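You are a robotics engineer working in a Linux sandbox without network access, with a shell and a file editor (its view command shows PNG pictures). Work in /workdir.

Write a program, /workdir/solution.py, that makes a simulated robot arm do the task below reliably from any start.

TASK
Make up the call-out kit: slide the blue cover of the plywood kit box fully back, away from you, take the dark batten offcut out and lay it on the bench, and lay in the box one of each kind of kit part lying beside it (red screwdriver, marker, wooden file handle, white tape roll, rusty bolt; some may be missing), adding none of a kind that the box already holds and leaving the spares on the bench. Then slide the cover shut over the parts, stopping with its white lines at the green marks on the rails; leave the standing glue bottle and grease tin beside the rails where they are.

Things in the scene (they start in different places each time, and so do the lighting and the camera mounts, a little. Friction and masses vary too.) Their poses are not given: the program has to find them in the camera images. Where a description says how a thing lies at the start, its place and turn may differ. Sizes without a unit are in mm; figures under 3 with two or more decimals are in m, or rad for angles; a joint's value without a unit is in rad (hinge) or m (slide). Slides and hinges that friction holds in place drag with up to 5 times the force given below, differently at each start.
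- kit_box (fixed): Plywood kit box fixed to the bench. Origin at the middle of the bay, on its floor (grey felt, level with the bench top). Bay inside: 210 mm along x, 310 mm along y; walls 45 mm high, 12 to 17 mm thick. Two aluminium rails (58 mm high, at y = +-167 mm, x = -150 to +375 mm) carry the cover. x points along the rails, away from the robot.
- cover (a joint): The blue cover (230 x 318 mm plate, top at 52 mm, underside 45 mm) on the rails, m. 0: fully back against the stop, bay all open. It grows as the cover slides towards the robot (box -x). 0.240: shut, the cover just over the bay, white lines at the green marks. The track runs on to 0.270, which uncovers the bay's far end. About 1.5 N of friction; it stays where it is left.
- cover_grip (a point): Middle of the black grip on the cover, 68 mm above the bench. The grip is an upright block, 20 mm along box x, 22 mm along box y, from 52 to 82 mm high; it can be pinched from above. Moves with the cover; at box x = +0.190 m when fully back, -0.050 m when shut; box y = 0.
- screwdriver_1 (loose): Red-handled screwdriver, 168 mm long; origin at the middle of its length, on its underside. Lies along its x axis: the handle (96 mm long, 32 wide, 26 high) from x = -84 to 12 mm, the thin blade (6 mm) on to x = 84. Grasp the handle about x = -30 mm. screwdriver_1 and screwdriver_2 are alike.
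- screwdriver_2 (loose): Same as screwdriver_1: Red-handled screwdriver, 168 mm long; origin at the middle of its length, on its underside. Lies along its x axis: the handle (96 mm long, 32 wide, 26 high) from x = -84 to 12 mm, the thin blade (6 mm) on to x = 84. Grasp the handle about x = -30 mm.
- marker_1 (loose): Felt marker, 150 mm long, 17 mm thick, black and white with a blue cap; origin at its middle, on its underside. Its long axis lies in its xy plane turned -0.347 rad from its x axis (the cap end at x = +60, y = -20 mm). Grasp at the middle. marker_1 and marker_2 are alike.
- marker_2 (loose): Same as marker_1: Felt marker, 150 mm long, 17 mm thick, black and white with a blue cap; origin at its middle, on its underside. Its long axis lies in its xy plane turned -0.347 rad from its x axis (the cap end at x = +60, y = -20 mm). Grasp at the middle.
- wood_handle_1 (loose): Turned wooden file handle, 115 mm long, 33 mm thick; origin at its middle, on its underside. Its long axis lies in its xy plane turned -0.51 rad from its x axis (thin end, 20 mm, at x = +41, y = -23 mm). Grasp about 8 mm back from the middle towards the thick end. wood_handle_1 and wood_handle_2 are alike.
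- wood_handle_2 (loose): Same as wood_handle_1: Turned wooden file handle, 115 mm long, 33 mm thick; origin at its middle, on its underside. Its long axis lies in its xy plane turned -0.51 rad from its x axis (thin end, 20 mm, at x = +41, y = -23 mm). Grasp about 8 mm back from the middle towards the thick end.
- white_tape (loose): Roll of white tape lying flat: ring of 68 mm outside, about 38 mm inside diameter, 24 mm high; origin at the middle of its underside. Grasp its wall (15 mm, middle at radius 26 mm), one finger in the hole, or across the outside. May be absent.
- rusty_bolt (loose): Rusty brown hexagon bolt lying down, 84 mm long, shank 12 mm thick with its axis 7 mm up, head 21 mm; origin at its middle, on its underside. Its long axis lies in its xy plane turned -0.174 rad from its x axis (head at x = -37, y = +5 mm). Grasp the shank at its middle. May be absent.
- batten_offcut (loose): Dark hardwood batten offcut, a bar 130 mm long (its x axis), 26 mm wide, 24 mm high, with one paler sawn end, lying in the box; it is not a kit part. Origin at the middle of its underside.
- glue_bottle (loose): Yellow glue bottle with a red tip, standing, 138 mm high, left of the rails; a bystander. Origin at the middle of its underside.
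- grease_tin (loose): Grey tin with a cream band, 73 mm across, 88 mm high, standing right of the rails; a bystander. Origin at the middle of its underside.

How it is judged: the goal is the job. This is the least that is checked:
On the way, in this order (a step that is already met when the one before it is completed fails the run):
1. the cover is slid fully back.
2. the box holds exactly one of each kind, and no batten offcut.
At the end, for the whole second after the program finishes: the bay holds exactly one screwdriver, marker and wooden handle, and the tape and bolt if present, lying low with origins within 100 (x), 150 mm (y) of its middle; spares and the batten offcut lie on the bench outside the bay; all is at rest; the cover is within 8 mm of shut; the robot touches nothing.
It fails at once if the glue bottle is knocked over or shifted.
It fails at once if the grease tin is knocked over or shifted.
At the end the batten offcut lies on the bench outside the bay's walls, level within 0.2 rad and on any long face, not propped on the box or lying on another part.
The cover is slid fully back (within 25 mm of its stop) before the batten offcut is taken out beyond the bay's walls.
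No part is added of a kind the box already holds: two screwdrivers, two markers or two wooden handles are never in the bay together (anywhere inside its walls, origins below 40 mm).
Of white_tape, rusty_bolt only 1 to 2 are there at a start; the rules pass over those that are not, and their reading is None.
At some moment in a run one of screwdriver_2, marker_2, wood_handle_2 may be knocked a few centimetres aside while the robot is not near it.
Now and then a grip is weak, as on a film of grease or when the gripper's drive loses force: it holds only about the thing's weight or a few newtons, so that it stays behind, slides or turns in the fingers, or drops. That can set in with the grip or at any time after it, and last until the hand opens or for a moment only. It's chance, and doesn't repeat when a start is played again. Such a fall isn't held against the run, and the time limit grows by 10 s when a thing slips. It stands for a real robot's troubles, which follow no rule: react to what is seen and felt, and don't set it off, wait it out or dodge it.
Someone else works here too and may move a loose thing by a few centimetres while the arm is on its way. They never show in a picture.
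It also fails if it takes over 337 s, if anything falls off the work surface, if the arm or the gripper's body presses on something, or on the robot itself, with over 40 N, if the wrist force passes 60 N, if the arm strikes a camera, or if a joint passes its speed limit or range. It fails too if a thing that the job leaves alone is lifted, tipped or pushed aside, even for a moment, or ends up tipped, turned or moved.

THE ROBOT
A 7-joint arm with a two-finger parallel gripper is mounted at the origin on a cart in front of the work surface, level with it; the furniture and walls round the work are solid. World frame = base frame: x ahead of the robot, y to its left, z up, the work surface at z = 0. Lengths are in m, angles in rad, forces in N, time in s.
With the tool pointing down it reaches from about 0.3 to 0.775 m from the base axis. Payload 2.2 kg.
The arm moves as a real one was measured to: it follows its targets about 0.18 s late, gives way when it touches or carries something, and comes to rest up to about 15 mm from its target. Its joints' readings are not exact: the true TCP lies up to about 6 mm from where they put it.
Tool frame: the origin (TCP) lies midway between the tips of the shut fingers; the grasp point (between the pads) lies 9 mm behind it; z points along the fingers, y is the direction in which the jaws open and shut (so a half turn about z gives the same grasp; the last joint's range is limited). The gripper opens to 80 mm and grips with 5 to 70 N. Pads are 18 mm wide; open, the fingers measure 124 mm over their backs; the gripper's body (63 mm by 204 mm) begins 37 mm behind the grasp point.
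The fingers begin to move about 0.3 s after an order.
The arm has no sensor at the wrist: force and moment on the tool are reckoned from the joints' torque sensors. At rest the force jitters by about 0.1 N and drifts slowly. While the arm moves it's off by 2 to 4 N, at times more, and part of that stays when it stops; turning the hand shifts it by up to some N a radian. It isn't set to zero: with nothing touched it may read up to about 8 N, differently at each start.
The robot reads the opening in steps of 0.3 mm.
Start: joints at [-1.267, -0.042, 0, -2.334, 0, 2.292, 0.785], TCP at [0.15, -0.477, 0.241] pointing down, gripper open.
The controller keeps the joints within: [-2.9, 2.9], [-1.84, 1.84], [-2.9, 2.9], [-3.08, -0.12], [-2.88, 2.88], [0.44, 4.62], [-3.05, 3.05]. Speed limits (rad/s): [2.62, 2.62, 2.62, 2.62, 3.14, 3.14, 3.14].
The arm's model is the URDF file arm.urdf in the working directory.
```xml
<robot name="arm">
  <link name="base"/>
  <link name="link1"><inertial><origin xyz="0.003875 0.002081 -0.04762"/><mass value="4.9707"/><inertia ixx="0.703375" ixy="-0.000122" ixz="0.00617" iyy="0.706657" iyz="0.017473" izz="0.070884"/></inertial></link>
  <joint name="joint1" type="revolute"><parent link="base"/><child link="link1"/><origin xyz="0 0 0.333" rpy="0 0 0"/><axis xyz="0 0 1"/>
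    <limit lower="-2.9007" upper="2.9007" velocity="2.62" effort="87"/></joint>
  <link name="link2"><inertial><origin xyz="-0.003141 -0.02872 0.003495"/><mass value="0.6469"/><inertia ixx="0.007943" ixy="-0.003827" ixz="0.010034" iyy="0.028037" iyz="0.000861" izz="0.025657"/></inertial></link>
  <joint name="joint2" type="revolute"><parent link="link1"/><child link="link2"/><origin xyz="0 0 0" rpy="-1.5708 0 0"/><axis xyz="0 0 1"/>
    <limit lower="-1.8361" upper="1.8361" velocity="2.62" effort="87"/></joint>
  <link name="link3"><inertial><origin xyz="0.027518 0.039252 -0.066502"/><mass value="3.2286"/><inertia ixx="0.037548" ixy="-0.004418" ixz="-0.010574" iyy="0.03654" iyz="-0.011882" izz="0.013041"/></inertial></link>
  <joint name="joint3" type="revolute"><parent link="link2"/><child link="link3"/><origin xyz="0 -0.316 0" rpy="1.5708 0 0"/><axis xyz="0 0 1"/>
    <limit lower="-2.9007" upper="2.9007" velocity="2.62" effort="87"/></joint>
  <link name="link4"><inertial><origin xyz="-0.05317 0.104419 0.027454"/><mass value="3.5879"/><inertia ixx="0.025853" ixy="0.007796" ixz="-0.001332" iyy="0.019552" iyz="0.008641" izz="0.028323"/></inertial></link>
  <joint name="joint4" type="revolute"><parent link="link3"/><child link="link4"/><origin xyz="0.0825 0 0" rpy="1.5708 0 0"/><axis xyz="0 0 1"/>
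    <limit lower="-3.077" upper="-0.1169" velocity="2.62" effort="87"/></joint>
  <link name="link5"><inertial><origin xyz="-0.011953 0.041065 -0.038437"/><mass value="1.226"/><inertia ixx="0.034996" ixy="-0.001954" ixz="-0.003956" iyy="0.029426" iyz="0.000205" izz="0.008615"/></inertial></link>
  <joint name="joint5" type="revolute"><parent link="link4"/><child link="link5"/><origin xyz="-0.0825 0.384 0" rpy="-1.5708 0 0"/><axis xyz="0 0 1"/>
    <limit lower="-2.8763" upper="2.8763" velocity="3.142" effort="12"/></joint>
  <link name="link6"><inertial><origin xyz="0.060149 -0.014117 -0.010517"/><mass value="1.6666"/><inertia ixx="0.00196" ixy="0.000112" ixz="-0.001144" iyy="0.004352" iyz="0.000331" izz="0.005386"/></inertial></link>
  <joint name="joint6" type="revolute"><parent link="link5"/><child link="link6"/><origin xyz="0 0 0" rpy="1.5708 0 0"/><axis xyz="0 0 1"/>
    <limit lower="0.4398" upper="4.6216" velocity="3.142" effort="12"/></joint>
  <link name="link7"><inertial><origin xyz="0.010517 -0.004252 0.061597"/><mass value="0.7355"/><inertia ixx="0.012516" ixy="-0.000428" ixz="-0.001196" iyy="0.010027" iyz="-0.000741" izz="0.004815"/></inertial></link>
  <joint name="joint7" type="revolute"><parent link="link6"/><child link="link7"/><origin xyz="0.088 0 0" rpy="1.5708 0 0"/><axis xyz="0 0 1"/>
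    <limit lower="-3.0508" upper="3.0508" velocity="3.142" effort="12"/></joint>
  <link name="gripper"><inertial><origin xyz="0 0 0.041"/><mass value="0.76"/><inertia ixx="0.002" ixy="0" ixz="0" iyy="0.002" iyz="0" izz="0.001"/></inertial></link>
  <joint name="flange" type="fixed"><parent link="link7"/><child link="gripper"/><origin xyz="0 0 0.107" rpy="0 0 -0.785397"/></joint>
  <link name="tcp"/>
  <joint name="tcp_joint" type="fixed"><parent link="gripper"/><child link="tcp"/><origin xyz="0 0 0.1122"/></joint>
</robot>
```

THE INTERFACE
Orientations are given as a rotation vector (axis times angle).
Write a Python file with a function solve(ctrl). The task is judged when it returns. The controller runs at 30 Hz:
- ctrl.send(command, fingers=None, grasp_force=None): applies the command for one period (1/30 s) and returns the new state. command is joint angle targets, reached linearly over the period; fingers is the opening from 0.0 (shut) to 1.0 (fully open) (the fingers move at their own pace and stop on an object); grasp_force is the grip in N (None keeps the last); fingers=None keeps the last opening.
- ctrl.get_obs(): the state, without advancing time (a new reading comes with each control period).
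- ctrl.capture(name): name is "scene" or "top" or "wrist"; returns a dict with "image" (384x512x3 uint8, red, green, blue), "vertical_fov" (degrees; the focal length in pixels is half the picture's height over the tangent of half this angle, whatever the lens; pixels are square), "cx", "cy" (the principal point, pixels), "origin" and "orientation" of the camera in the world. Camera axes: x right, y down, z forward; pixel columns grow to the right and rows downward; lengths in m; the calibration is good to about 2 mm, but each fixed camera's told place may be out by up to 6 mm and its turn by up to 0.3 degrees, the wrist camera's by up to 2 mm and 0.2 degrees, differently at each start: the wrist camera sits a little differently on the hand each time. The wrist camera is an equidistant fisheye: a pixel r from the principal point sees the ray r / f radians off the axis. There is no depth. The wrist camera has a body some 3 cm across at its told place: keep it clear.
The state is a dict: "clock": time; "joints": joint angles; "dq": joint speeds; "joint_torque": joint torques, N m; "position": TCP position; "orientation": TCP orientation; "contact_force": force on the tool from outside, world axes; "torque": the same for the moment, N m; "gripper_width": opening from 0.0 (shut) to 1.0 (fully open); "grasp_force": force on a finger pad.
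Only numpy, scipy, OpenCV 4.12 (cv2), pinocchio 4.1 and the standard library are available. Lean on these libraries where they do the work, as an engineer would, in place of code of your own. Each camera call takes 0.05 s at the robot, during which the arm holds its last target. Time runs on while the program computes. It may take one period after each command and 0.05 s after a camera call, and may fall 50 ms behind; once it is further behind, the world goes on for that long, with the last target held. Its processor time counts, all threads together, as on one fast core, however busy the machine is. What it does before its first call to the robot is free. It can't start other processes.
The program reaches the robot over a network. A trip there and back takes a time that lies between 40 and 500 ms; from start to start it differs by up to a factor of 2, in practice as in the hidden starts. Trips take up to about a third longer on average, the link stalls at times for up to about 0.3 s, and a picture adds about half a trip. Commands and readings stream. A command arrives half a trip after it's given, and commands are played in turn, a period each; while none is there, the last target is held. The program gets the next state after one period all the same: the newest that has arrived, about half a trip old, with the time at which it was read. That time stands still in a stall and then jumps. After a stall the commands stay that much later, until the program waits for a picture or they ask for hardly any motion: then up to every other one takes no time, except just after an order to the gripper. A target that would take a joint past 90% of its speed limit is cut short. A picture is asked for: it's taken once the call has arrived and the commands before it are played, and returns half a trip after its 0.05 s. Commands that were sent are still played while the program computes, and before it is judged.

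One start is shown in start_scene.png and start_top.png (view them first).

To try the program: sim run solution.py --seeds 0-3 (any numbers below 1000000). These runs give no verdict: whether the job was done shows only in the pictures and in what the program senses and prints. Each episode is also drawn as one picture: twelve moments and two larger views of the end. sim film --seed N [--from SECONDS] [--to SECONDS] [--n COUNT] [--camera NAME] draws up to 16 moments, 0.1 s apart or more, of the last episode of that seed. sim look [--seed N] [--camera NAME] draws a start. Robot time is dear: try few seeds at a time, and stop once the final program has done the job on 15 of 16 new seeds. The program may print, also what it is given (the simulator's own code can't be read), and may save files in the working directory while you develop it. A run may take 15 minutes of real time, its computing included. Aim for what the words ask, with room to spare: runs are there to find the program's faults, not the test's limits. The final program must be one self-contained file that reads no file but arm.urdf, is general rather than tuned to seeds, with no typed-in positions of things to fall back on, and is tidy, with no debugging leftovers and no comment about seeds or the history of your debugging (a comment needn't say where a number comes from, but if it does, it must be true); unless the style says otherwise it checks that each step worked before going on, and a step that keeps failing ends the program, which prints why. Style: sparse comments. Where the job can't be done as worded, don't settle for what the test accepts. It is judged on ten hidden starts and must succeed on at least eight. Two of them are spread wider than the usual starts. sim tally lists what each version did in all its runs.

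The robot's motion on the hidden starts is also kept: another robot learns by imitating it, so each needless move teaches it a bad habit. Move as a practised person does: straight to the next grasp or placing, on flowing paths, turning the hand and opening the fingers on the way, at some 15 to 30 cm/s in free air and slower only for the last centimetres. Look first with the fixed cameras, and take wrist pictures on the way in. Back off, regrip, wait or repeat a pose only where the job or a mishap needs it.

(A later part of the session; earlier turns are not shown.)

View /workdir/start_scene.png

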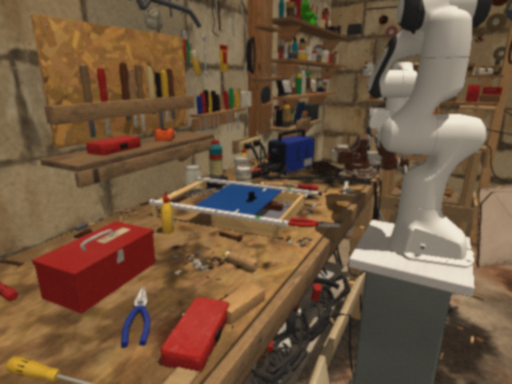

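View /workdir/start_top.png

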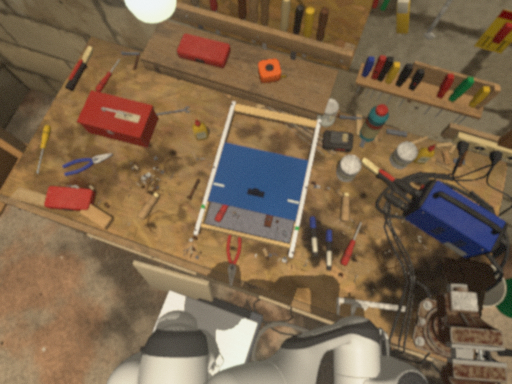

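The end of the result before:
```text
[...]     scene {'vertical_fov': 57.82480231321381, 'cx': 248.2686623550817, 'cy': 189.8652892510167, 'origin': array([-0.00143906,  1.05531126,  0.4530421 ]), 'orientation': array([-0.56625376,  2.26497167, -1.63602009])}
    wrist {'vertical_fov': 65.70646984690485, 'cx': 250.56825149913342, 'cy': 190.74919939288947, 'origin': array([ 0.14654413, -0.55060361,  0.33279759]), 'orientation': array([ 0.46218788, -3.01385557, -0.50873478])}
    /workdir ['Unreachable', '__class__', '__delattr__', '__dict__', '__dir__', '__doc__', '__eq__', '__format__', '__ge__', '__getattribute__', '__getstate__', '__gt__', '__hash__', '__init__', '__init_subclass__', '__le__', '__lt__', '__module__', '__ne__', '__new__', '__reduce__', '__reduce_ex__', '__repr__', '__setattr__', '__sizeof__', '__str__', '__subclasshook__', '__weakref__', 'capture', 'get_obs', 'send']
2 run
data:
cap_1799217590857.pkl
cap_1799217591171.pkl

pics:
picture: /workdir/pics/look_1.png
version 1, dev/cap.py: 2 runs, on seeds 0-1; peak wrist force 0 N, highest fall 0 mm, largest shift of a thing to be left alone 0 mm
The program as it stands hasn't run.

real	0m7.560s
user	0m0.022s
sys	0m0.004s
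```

```bash
cd /workdir; rm data/*; sim run dev/cap.py --seeds 0-15 >/dev/null; cat > dev/lib.py <<'E'
import pickle,glob,cv2,numpy as np
from scipy.spatial.transform import Rotation as Ro
def proj(c,P,fish=False):
    R=Ro.from_rotvec(c['orientation']).as_matrix(); f=192/np.tan(np.radians(c['vertical_fov'])/2)
    p=(P-c['origin'])@R
    if fish:
        r=np.hypot(p[...,0],p[...,1])+1e-9; s=f*np.arctan2(r,p[...,2])/r
    else: s=f/p[...,2]
    return np.stack([c['cx']+s*p[...,0],c['cy']+s*p[...,1]],-1)
def ortho(c,x0,x1,y0,y1,res,z=0,fish=False):
    xs=np.arange(x1,x0,-res); ys=np.arange(y1,y0,-res)
    X,Y=np.meshgrid(xs,ys,indexing='ij'); uv=proj(c,np.stack([X,Y,0*X+z],-1),fish).astype(np.float32)
    return cv2.remap(c['image'],uv[...,0],uv[...,1],cv2.INTER_CUBIC)
def save(n,im): cv2.imwrite(n,im[...,::-1])
E
cat > dev/v1.py <<'E'
from lib import *
fs=sorted(glob.glob('data/cap_*'))
ims=[ortho(pickle.load(open(f,'rb'))['top'],0.2,1.0,-0.55,0.55,0.0013) for f in fs]
for k in range(4):
    a=ims[4*k:4*k+4]; save(f'pics/o{k}.png',np.vstack([np.hstack(a[:2]),np.hstack(a[2:])]))
E
python3 dev/v1.py
```

View /workdir/pics/o0.png

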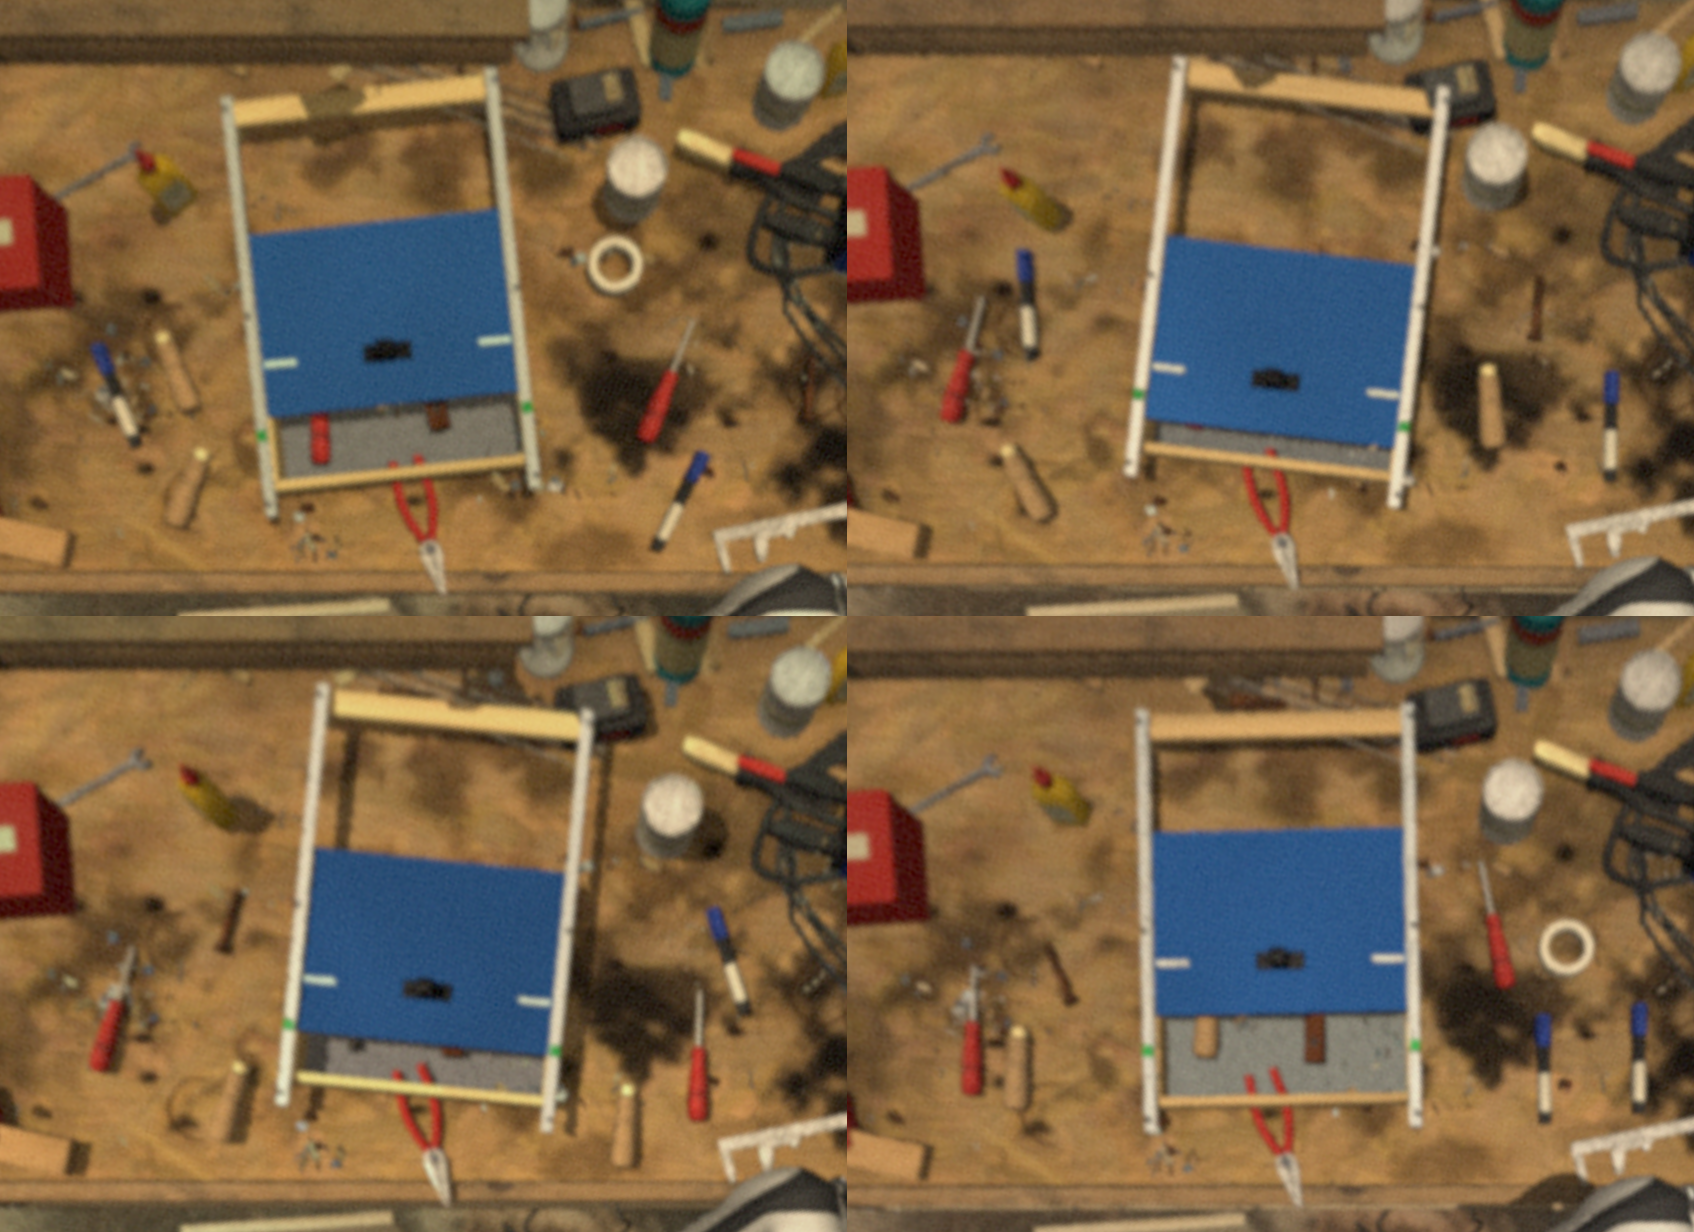

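View /workdir/pics/o1.png

View /workdir/pics/o2.png

View /workdir/pics/o3.png

```bash
cd /workdir; cat > dev/v2.py <<'E'
from lib import *
fs=sorted(glob.glob('data/cap_*'))
d=pickle.load(open(fs[0],'rb'))
r=lambda i:cv2.resize(i,None,fx=2,fy=2,interpolation=cv2.INTER_CUBIC)
save('pics/a.png',np.vstack([np.hstack([r(d['wrist']['image']),r(d['scene']['image'])]),np.hstack([r(d['top']['image']),r(pickle.load(open(fs[5],'rb'))['wrist']['image'])])]))
for f in fs:
    d=pickle.load(open(f,'rb')); o=d['obs']; R=Ro.from_rotvec(o['orientation']); w=d['wrist']
    print(R.inv().apply(w['origin']-o['position']).round(4),(R.inv()*Ro.from_rotvec(w['orientation'])).as_euler('ZYX').round(3),d['top']['origin'].round(3))
print((R.inv()*Ro.from_rotvec(w['orientation'])).as_matrix().round(3)); print(R.as_matrix().round(3))
E
python3 dev/v2.py
```

View /workdir/pics/a.png

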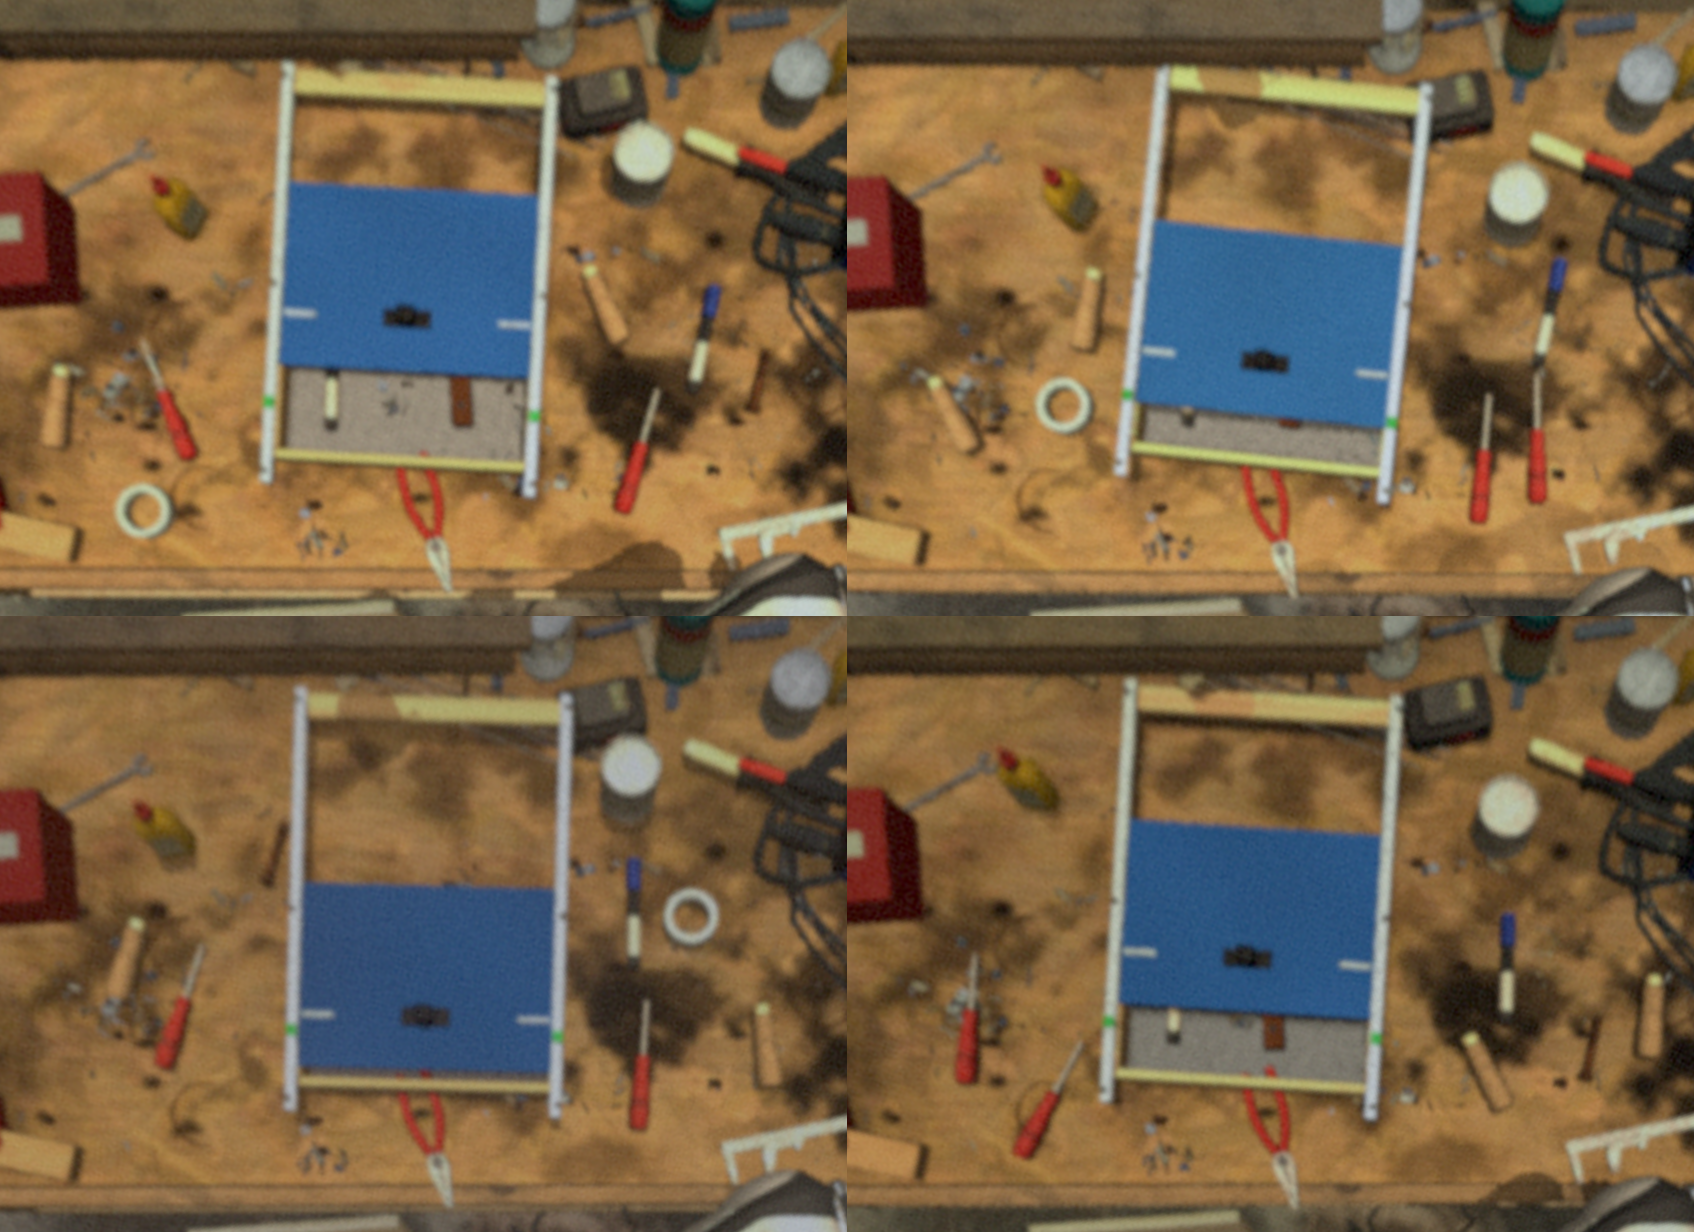

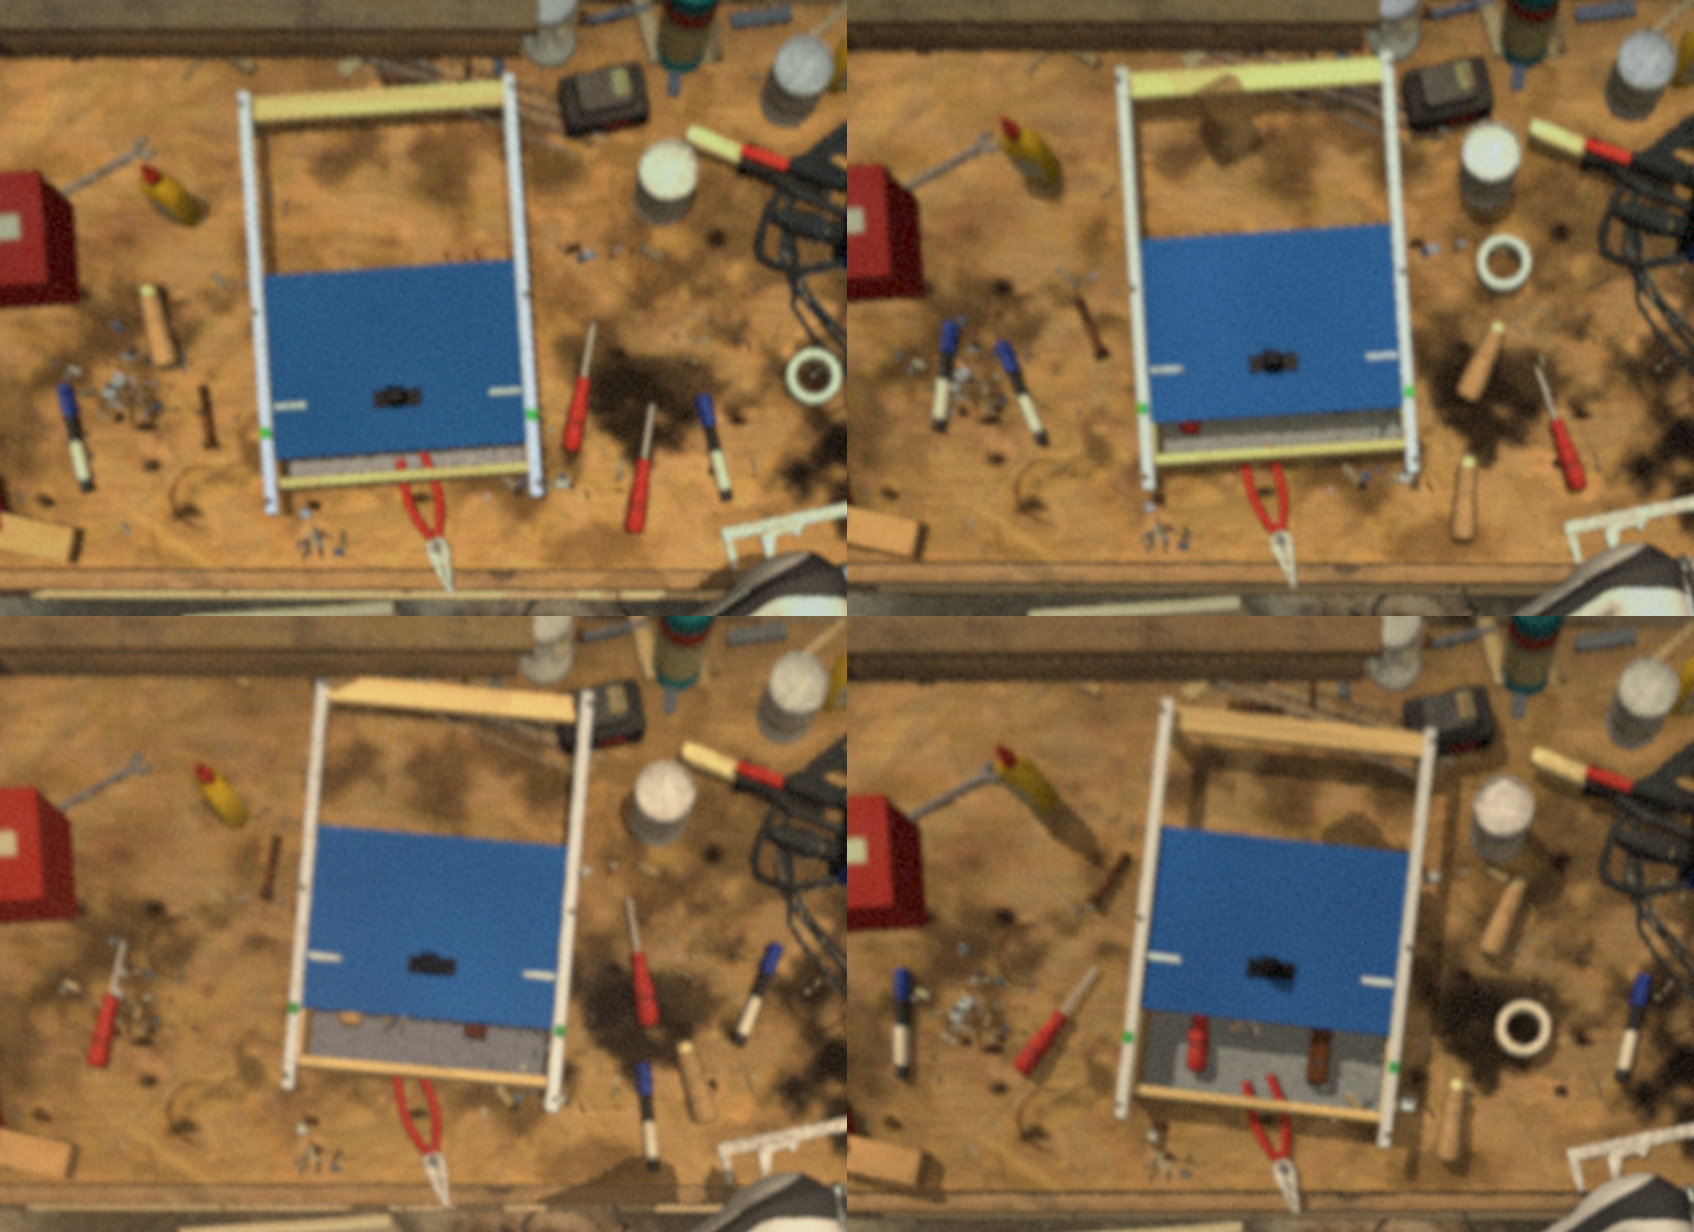

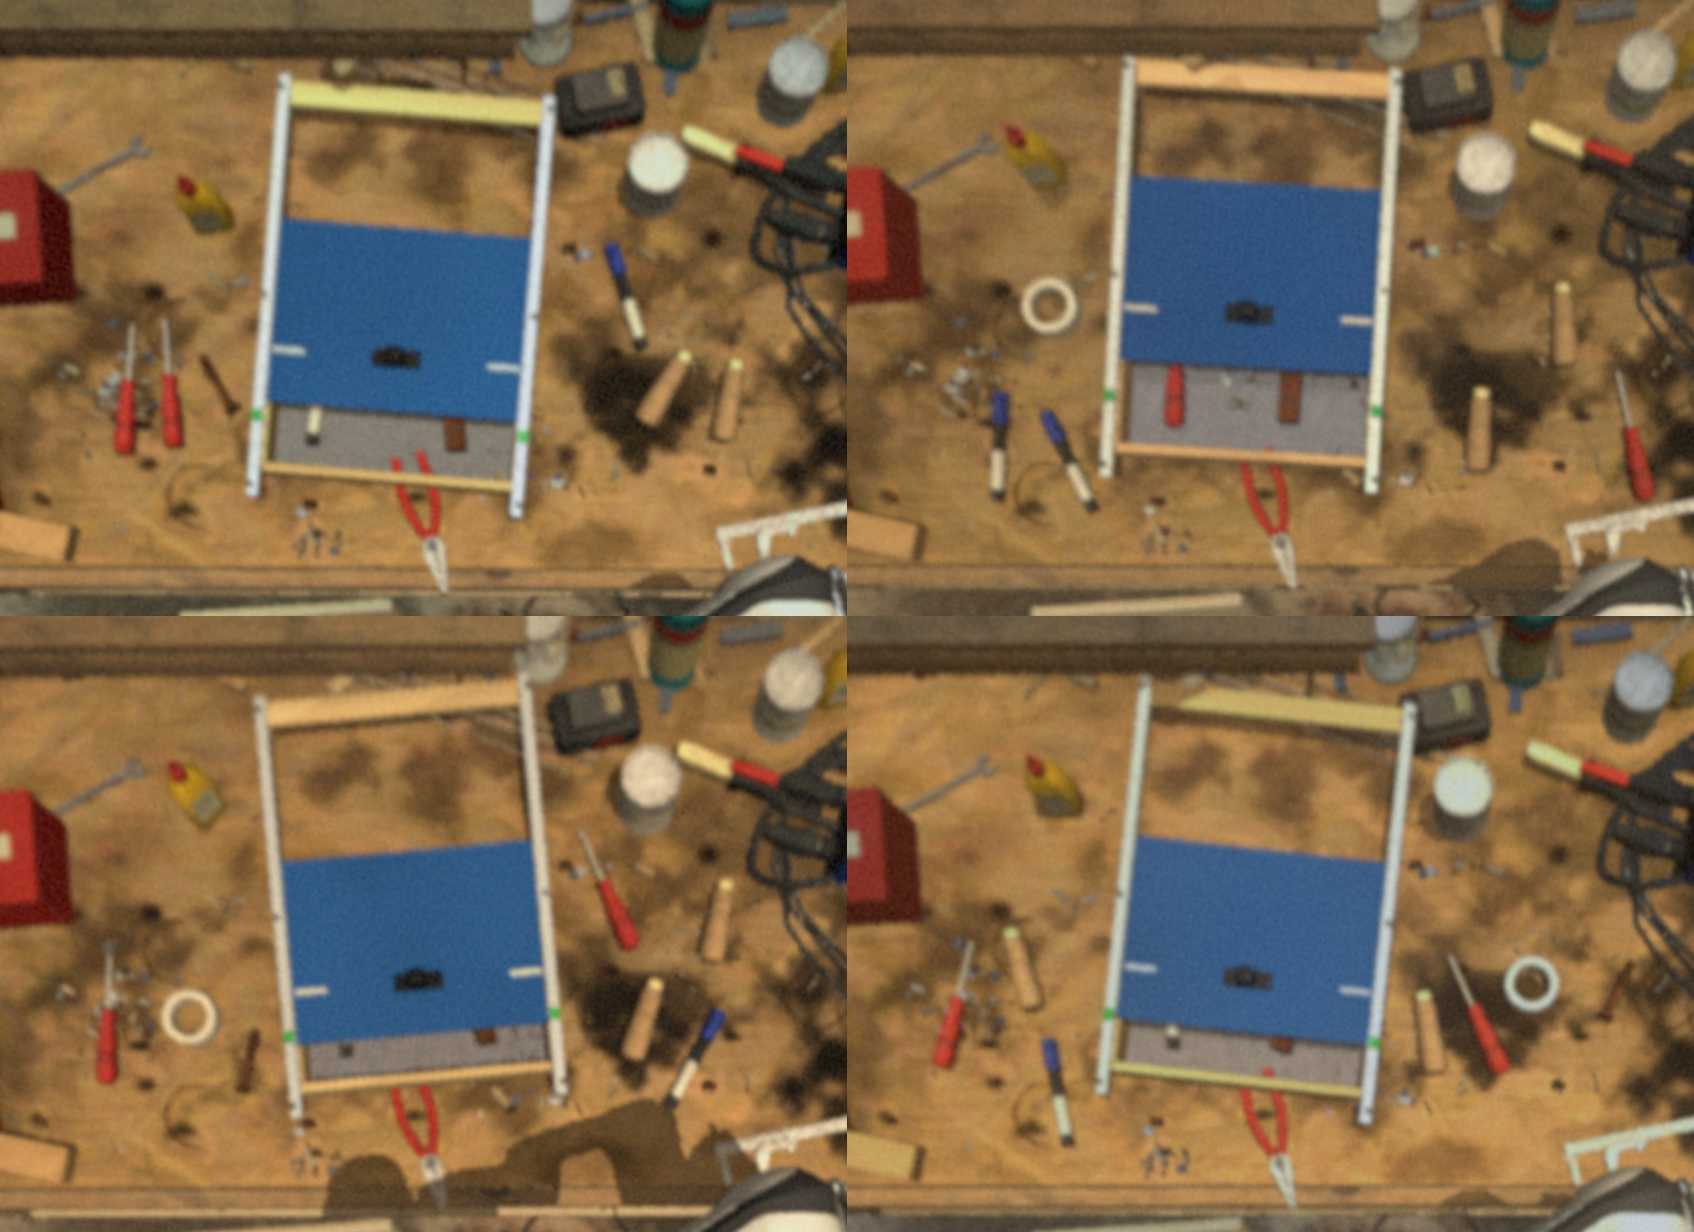

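```text
[ 0.07    0.0249 -0.0924] [ 1.57  -0.    -0.333] [ 0.213 -0.167  1.325]
[ 0.07    0.0249 -0.0924] [ 1.57  -0.    -0.333] [ 0.213 -0.157  1.329]
[ 0.07    0.0249 -0.0924] [ 1.57  -0.    -0.333] [ 0.199 -0.175  1.354]
[ 0.07    0.0249 -0.0924] [ 1.57  -0.    -0.333] [ 0.214 -0.175  1.349]
[ 0.07    0.0249 -0.0924] [ 1.57  -0.    -0.333] [ 0.189 -0.169  1.352]
[ 0.07    0.0249 -0.0924] [ 1.57  -0.    -0.333] [ 0.215 -0.169  1.322]
[ 0.07    0.0249 -0.0924] [ 1.57  -0.    -0.333] [ 0.197 -0.188  1.353]
[ 0.07    0.0249 -0.0924] [ 1.57  -0.    -0.333] [ 0.214 -0.158  1.322]
[ 0.07    0.0249 -0.0923] [ 1.57  -0.    -0.333] [ 0.188 -0.162  1.343]
[ 0.07    0.0249 -0.0923] [ 1.57  -0.    -0.333] [ 0.187 -0.174  1.349]
[ 0.07    0.0249 -0.0924] [ 1.57  -0.    -0.333] [ 0.202 -0.173  1.355]
[ 0.07    0.0249 -0.0924] [ 1.57  -0.    -0.333] [ 0.19  -0.17   1.323]
[ 0.07    0.0249 -0.0924] [ 1.57  -0.    -0.333] [ 0.194 -0.177  1.355]
[ 0.07    0.0249 -0.0924] [ 1.57  -0.    -0.333] [ 0.213 -0.183  1.332]
[ 0.07    0.0248 -0.0924] [ 1.57  -0.    -0.333] [ 0.189 -0.173  1.323]
[ 0.07    0.0249 -0.0924] [ 1.57  -0.    -0.333] [ 0.193 -0.184  1.322]
[[ 0.001 -0.945 -0.327]
 [ 1.     0.001  0.   ]
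 [ 0.    -0.327  0.945]]
[[ 0.299 -0.954 -0.001]
 [-0.954 -0.299  0.002]
 [-0.002  0.    -1.   ]]
```

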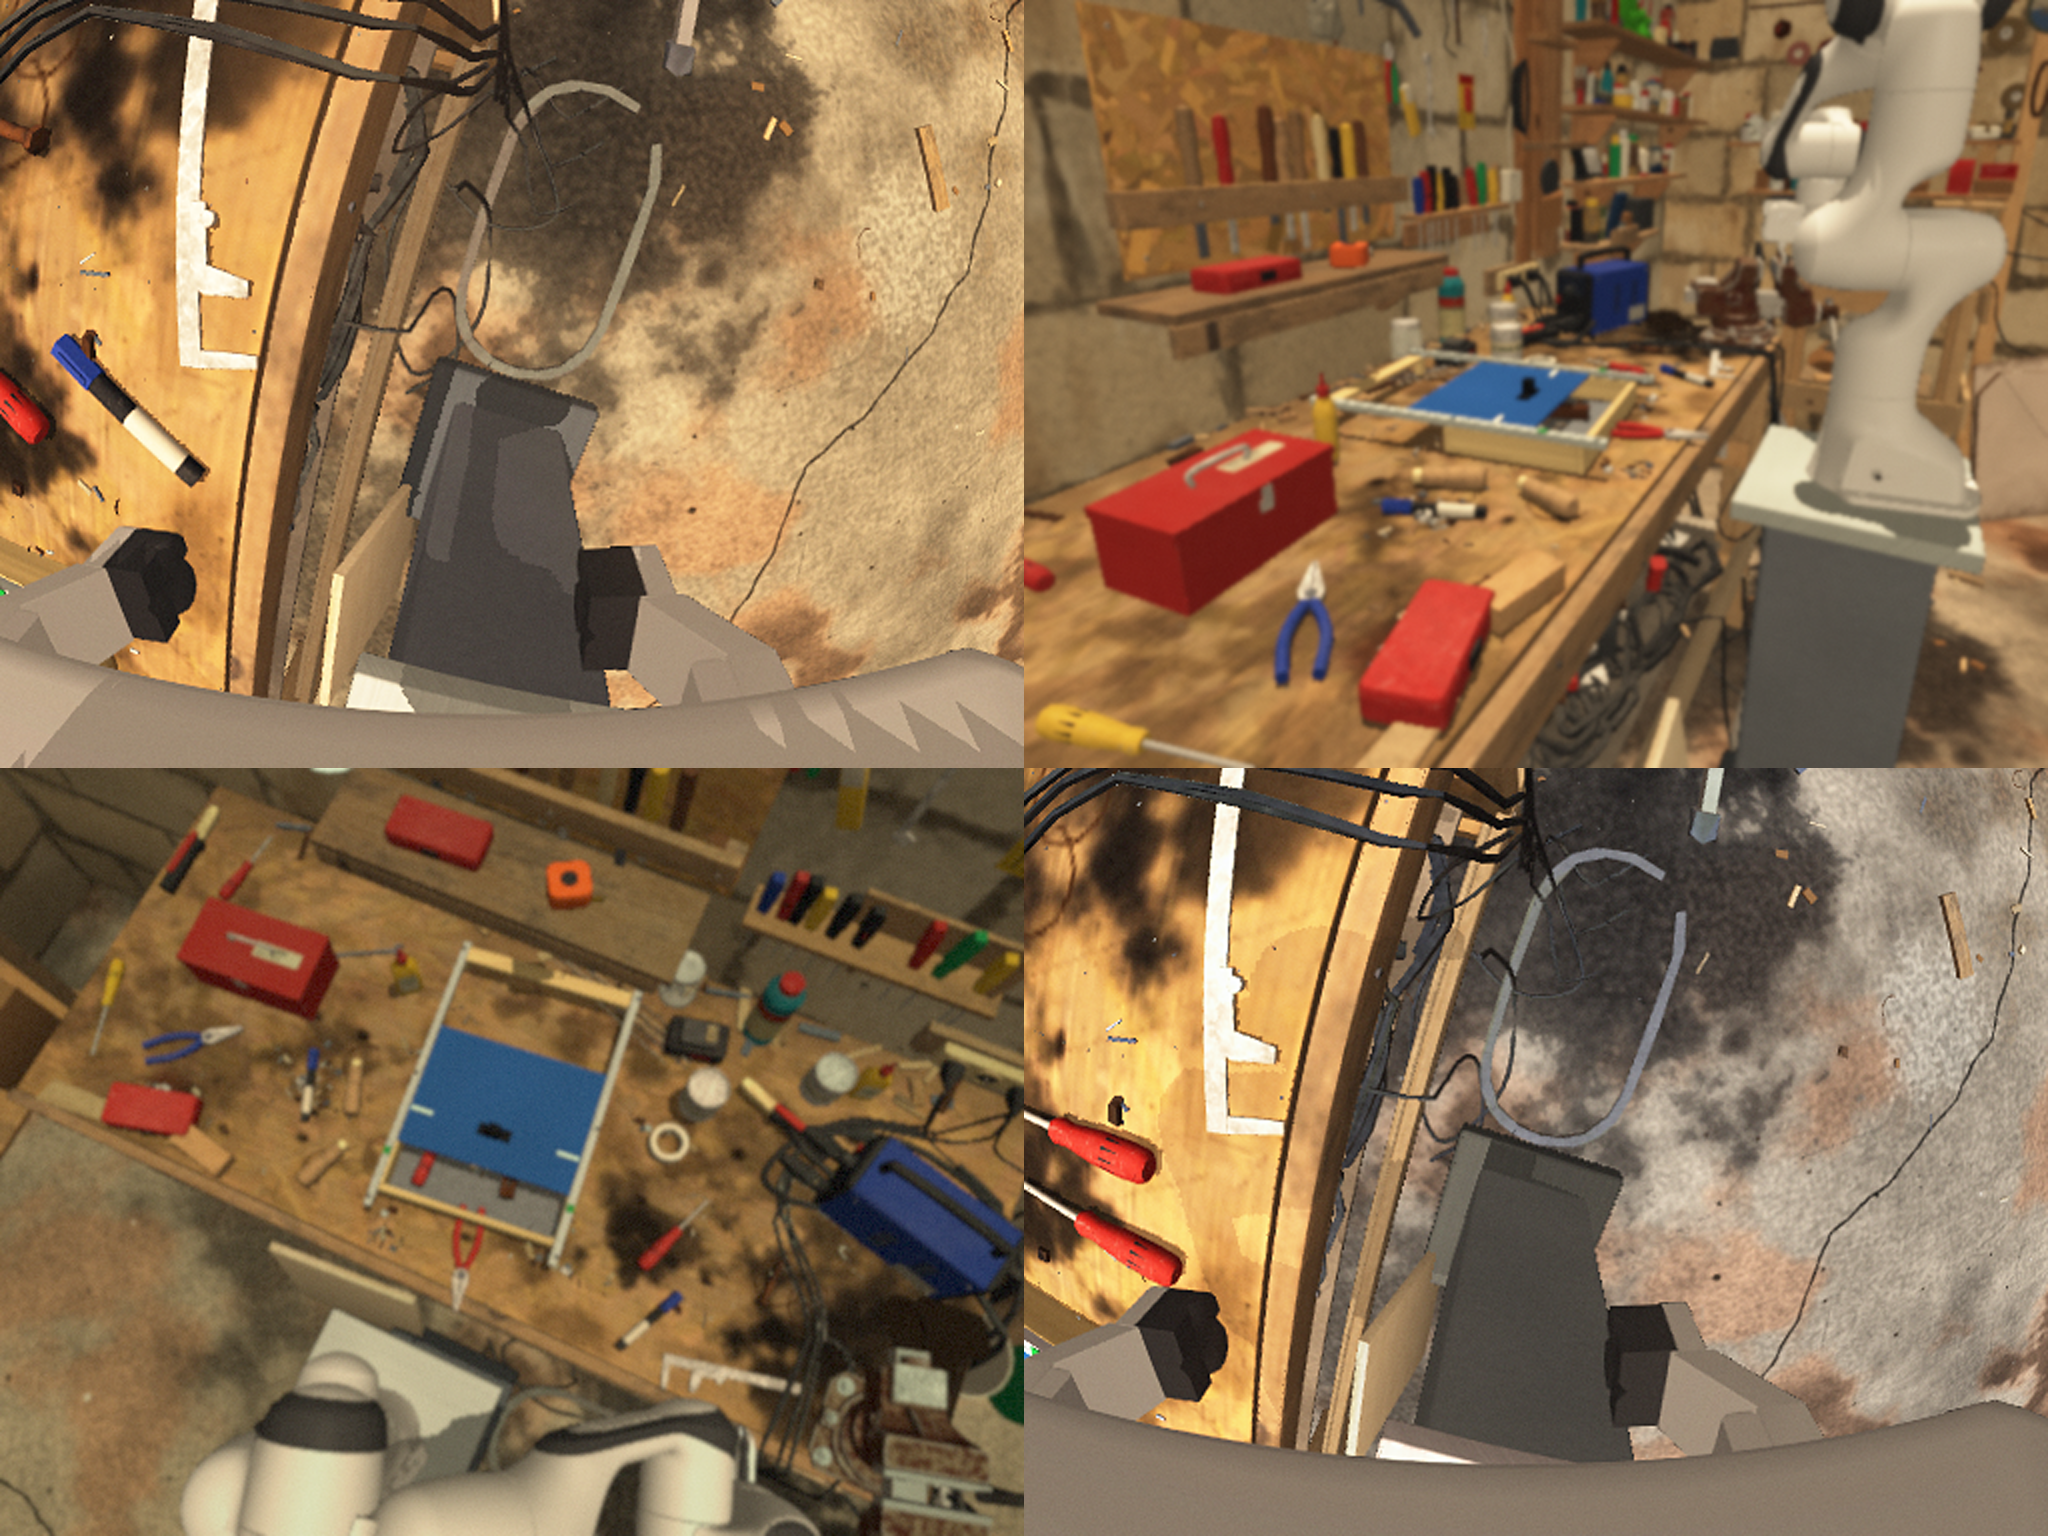

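```bash
cd /workdir; cat > dev/v3.py <<'E'
from lib import *
fs=sorted(glob.glob('data/cap_*'))
d=pickle.load(open(fs[0],'rb'))
def ray(c,u,v):
    f=192/np.tan(np.radians(c['vertical_fov'])/2); r=Ro.from_rotvec(c['orientation']).apply([(u-c['cx'])/f,(v-c['cy'])/f,1]); return c['origin'],r/np.linalg.norm(r)
def tri(s,t):
    (a,u),(b,v)=ray(d['scene'],(s[0]-1024)/2,s[1]/2),ray(d['top'],t[0]/2,(t[1]-768)/2)
    k=np.linalg.lstsq(np.c_[u,-v],b-a,rcond=None)[0]; print((a+k[0]*u).round(3),(b+k[1]*v).round(3))
tri((1170,322),(312,845)); tri((1447,257),(675,975)); tri((1349,243),(569,878)); tri((1322,375),(398,948)); tri((1335,440),(335,945));tri((1527,378),(494,1128))
E
python3 dev/v3.py
cat > dev/exp1.py <<'E'
import pickle,time,numpy as np,pinocchio as pin
from scipy.spatial.transform import Rotation as Ro
M=pin.buildModelFromUrdf('arm.urdf');D=M.createData();F=M.getFrameId('tcp')
def ik(p,R,q):
    q=q.copy()
    for _ in range(8):
        J=pin.computeFrameJacobian(M,D,q,F,pin.LOCAL_WORLD_ALIGNED);pin.framesForwardKinematics(M,D,q);T=D.oMf[F]
        e=np.r_[p-T.translation,pin.log3(R@T.rotation.T)]
        Ji=J.T@np.linalg.inv(J@J.T+1e-6*np.eye(6)); n=np.zeros(7); n[2]=-.1*q[2]
        q+=Ji@e+n-Ji@J@n
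    return q
def solve(ctrl):
    o=ctrl.get_obs(); log=[];pics=[]
    S=dict(q=o['joints'].copy(),p=o['position'].copy(),y=-1.267,o=o)
    def step(p,y,f=None):
        R=Ro.from_euler('xz',[np.pi,y]).as_matrix(); S['q']=ik(p,R,S['q']); S['o']=ctrl.send(S['q'],fingers=f); log.append((S['q'].copy(),np.array(p),S['o'],time.time()))
    def go(p,y,v=.22,w=25,f=None):
        p=np.array(p);n=int(30*max(np.linalg.norm(p-S['p'])/v*1.3,.6))
        for i in range(1,n+1):
            s=i/n;s=s**3*(10-15*s+6*s*s);step(S['p']+s*(p-S['p']),S['y']+s*(y-S['y']),f)
        S['p']=p;S['y']=y
        for i in range(w): step(p,y)
        print(p,((S['o']['position']-p)*1e3).round(1),S['o']['contact_force'].round(1),round(S['o']['clock'],2))
    def pic(n='wrist'): pics.append((n,ctrl.capture(n),len(log),ctrl.get_obs()))
    pic('top');pic('top');pic('top');pic('wrist')
    go([.42,-.36,.24],0);pic()
    go([.45,-.33,.12],0);pic()
    go([.5,0,.15],0);pic();pic('top')
    go([.45,.33,.24],0);pic();pic('top')
    go([.45,.33,.12],0,f=.4);pic()
    go([.455,.33,.12],0);go([.46,.33,.12],0);go([.455,.33,.12],0);go([.455,.335,.12],0);go([.455,.33,.12],0);go([.455,.33,.115],0);go([.455,.33,.12],0)
    go([.31,.2,.08],0,f=0);pic()
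    go([.31,.2,.02],0)
    for z in np.arange(.02,-.03,-.0005):
        step(np.array([.31,.2,z]),0);S['p']=np.array([.31,.2,z])
        if S['o']['contact_force'][2]>14:break
    go(S['p'],0);pic()
    go([.31,.2,.1],0,f=1)
    pickle.dump((log,pics),open('data/e1_%d.pkl'%(time.time()*1000),'wb'))
E
sim run dev/exp1.py --seeds 0-2; python3 -c "import matplotlib; print('mpl')"
```

```text
[0.815 0.497 0.244] [0.811 0.493 0.24 ]
[ 0.821 -0.15   0.244] [ 0.829 -0.145  0.248]
[0.891 0.064 0.293] [0.892 0.065 0.293]
[0.74  0.315 0.131] [0.745 0.319 0.135]
[0.648 0.394 0.073] [0.712 0.431 0.117]
[0.535 0.038 0.077] [0.531 0.036 0.076]
seed 0: ran (38.7 s)
  peaks (forces smoothed over 0.04 s; joint_speed as a share of its limit): {'wrist_N': 24.74, 'joint_speed': 0.39}
  printed:
    [ 0.42 -0.36  0.24] [-2.7  5.1 -3.8] [-6.2 -1.2 -3.1] 4.53
    [ 0.45 -0.33  0.12] [-3.1  3.3 -7.7] [-6.1 -1.6 -2.4] 6.61
    [0.5  0.   0.15] [ 1.4  0.2 -8.3] [-6.1 -3.2 -2.5] 9.93
    [0.45 0.33 0.24] [-3.7 -3.  -4.4] [-7.7 -2.8 -2.4] 13.76
    [0.45 0.33 0.12] [-2.9 -1.9 -8.2] [-6.9 -1.2 -1.9] 16.34
    [0.455 0.33  0.12 ] [-4.4 -1.9 -6. ] [-7.5 -1.  -3. ] 18.29
    [0.46 0.33 0.12] [-5.7 -1.7 -3.6] [-6.9 -1.3 -3.2] 19.73
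    [0.455 0.33  0.12 ] [-0.9 -1.4 -3.6] [-7.1 -1.3 -3.1] 21.12
    [0.455 0.335 0.12 ] [-3.2 -3.2 -3.6] [-6.8 -1.3 -2.6] 22.59
    [0.455 0.33  0.12 ] [-2.4  0.7 -3.6] [-6.9 -1.8 -2.7] 24.02
    [0.455 0.33  0.115] [-3.2  0.1 -1.2] [-6.7 -1.9 -3.1] 25.41
    [0.455 0.33  0.12 ] [-3.2  0.1 -6.1] [-6.8 -2.3 -2.8] 26.9
    [0.31 0.2  0.08] [-1.2  4.6 -6.3] [-4.9 -1.2 -2.5] 28.9
    [0.31 0.2  0.02] [-6.9  0.7 -1. ] [-5.5 -1.9 -1.3] 30.85
    [ 0.31   0.2   -0.021] [-7.6  0.2 22.5] [-16.   -6.5  22. ] 35.05
    [0.31 0.2  0.1 ] [-0.6  4.6 -2.5] [-5.7 -1.8 -2.7] 37.08
seed 1: ran (36.99 s)
  peaks (forces smoothed over 0.04 s; joint_speed as a share of its limit): {'wrist_N': 12.64, 'joint_speed': 0.39}; upsets: ['marker_2 knocked at 34.6 s']
  printed:
    [ 0.42 -0.36  0.24] [-2.7  5.1 -3.8] [ 1.1  5.2 -1.9] 4.24
    [ 0.45 -0.33  0.12] [-2.9  3.2 -7.6] [ 0.5  3.6 -0.5] 6.21
    [0.5  0.   0.15] [ 1.5  0.2 -8.2] [ 1.2  4.  -0.4] 9.51
    [0.45 0.33 0.24] [-3.7 -3.  -4.4] [0.8 4.  0.6] 13.23
    [0.45 0.33 0.12] [-2.8 -1.8 -8.1] [ 1.5  3.3 -1.9] 15.68
    [0.455 0.33  0.12 ] [-4.4 -1.9 -6. ] [ 0.8  3.7 -1.2] 17.58
    [0.46 0.33 0.12] [-5.6 -1.7 -3.6] [ 0.7  2.9 -0.8] 19.02
    [0.455 0.33  0.12 ] [-0.8 -1.4 -3.6] [ 0.7  2.8 -0.9] 20.45
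    [0.455 0.335 0.12 ] [-3.1 -3.2 -3.6] [ 1.3  3.1 -0.4] 21.88
    [0.455 0.33  0.12 ] [-2.3  0.7 -3.6] [ 1.5  3.4 -0.1] 23.32
    [0.455 0.33  0.115] [-3.2  0.2 -1.2] [1.1 3.9 0.1] 24.76
    [0.455 0.33  0.12 ] [-3.2  0.1 -6.2] [1.1 3.9 0.1] 26.17
    [0.31 0.2  0.08] [-1.   4.7 -6.3] [ 2.7  4.3 -0.7] 28.18
    [0.31 0.2  0.02] [-6.9  0.6 -0.8] [ 1.4  2.8 -0.6] 30.07
    [ 0.31   0.2   -0.009] [-7.5  0.2 10.6] [-4.1  0.3 10.7] 33.46
    [0.31 0.2  0.1 ] [-0.9  4.8 -2.4] [ 1.   3.6 -0.4] 35.41
seed 2: ran (36.67 s)
  peaks (forces smoothed over 0.04 s; joint_speed as a share of its limit): {'wrist_N': 25.23, 'joint_speed': 0.38}; upsets: ['screwdriver_2 was moved 19 mm at 5.0 s']
  printed:
    [ 0.42 -0.36  0.24] [-2.7  5.1 -3.8] [ 1.1  0.3 -0.5] 3.86
    [ 0.45 -0.33  0.12] [-3.3  3.3 -5.2] [-1.3  1.6 -0.5] 5.78
    [0.5  0.   0.15] [ 1.4  0.2 -8.2] [-0.4  0.5 -2.5] 8.92
    [0.45 0.33 0.24] [-3.7 -3.  -4.4] [ 0.8  0.8 -1.6] 12.53
    [0.45 0.33 0.12] [-2.7 -1.8 -8.1] [ 0.1  2.2 -2.3] 14.78
    [0.455 0.33  0.12 ] [-4.3 -1.8 -6. ] [-0.6  2.7 -1.2] 16.57
    [0.46 0.33 0.12] [-5.6 -1.6 -3.6] [-0.4  2.  -2.4] 18.0
    [0.455 0.33  0.12 ] [-0.8 -1.4 -3.6] [-0.5  2.3 -2.3] 19.42
    [0.455 0.335 0.12 ] [-3.1 -3.2 -3.6] [-0.9  1.9 -3.1] 20.82
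    [0.455 0.33  0.12 ] [-2.3  0.8 -3.6] [-0.5  1.6 -3. ] 22.31
    [0.455 0.33  0.115] [-3.1  0.2 -1.2] [-1.4  1.5 -2.1] 23.71
    [0.455 0.33  0.12 ] [-3.1  0.2 -6.2] [-1.1  1.5 -1.8] 25.06
    [0.31 0.2  0.08] [-1.2  4.6 -6.3] [-1.4 -1.2 -1.7] 27.17
    [0.31 0.2  0.02] [-6.9  0.7 -1. ] [ 0.9  0.5 -1.2] 29.0
    [ 0.31    0.2    -0.0215] [-7.6  0.2 23. ] [-9.7 -3.3 21.3] 33.23
    [0.31 0.2  0.1 ] [-0.5  4.5 -2.7] [-0.9  0.5 -2.5] 35.11
seed 0 drawn, picture: /workdir/pics/film_21_0.png
seed 1 drawn, picture: /workdir/pics/film_21_1.png
seed 2 drawn, picture: /workdir/pics/film_21_2.png
3 run
Traceback (most recent call last):
  File "<string>", line 1, in <module>
    import matplotlib; print('mpl')
    ^^^^^^^^^^^^^^^^^
ModuleNotFoundError: No module named 'matplotlib'
```

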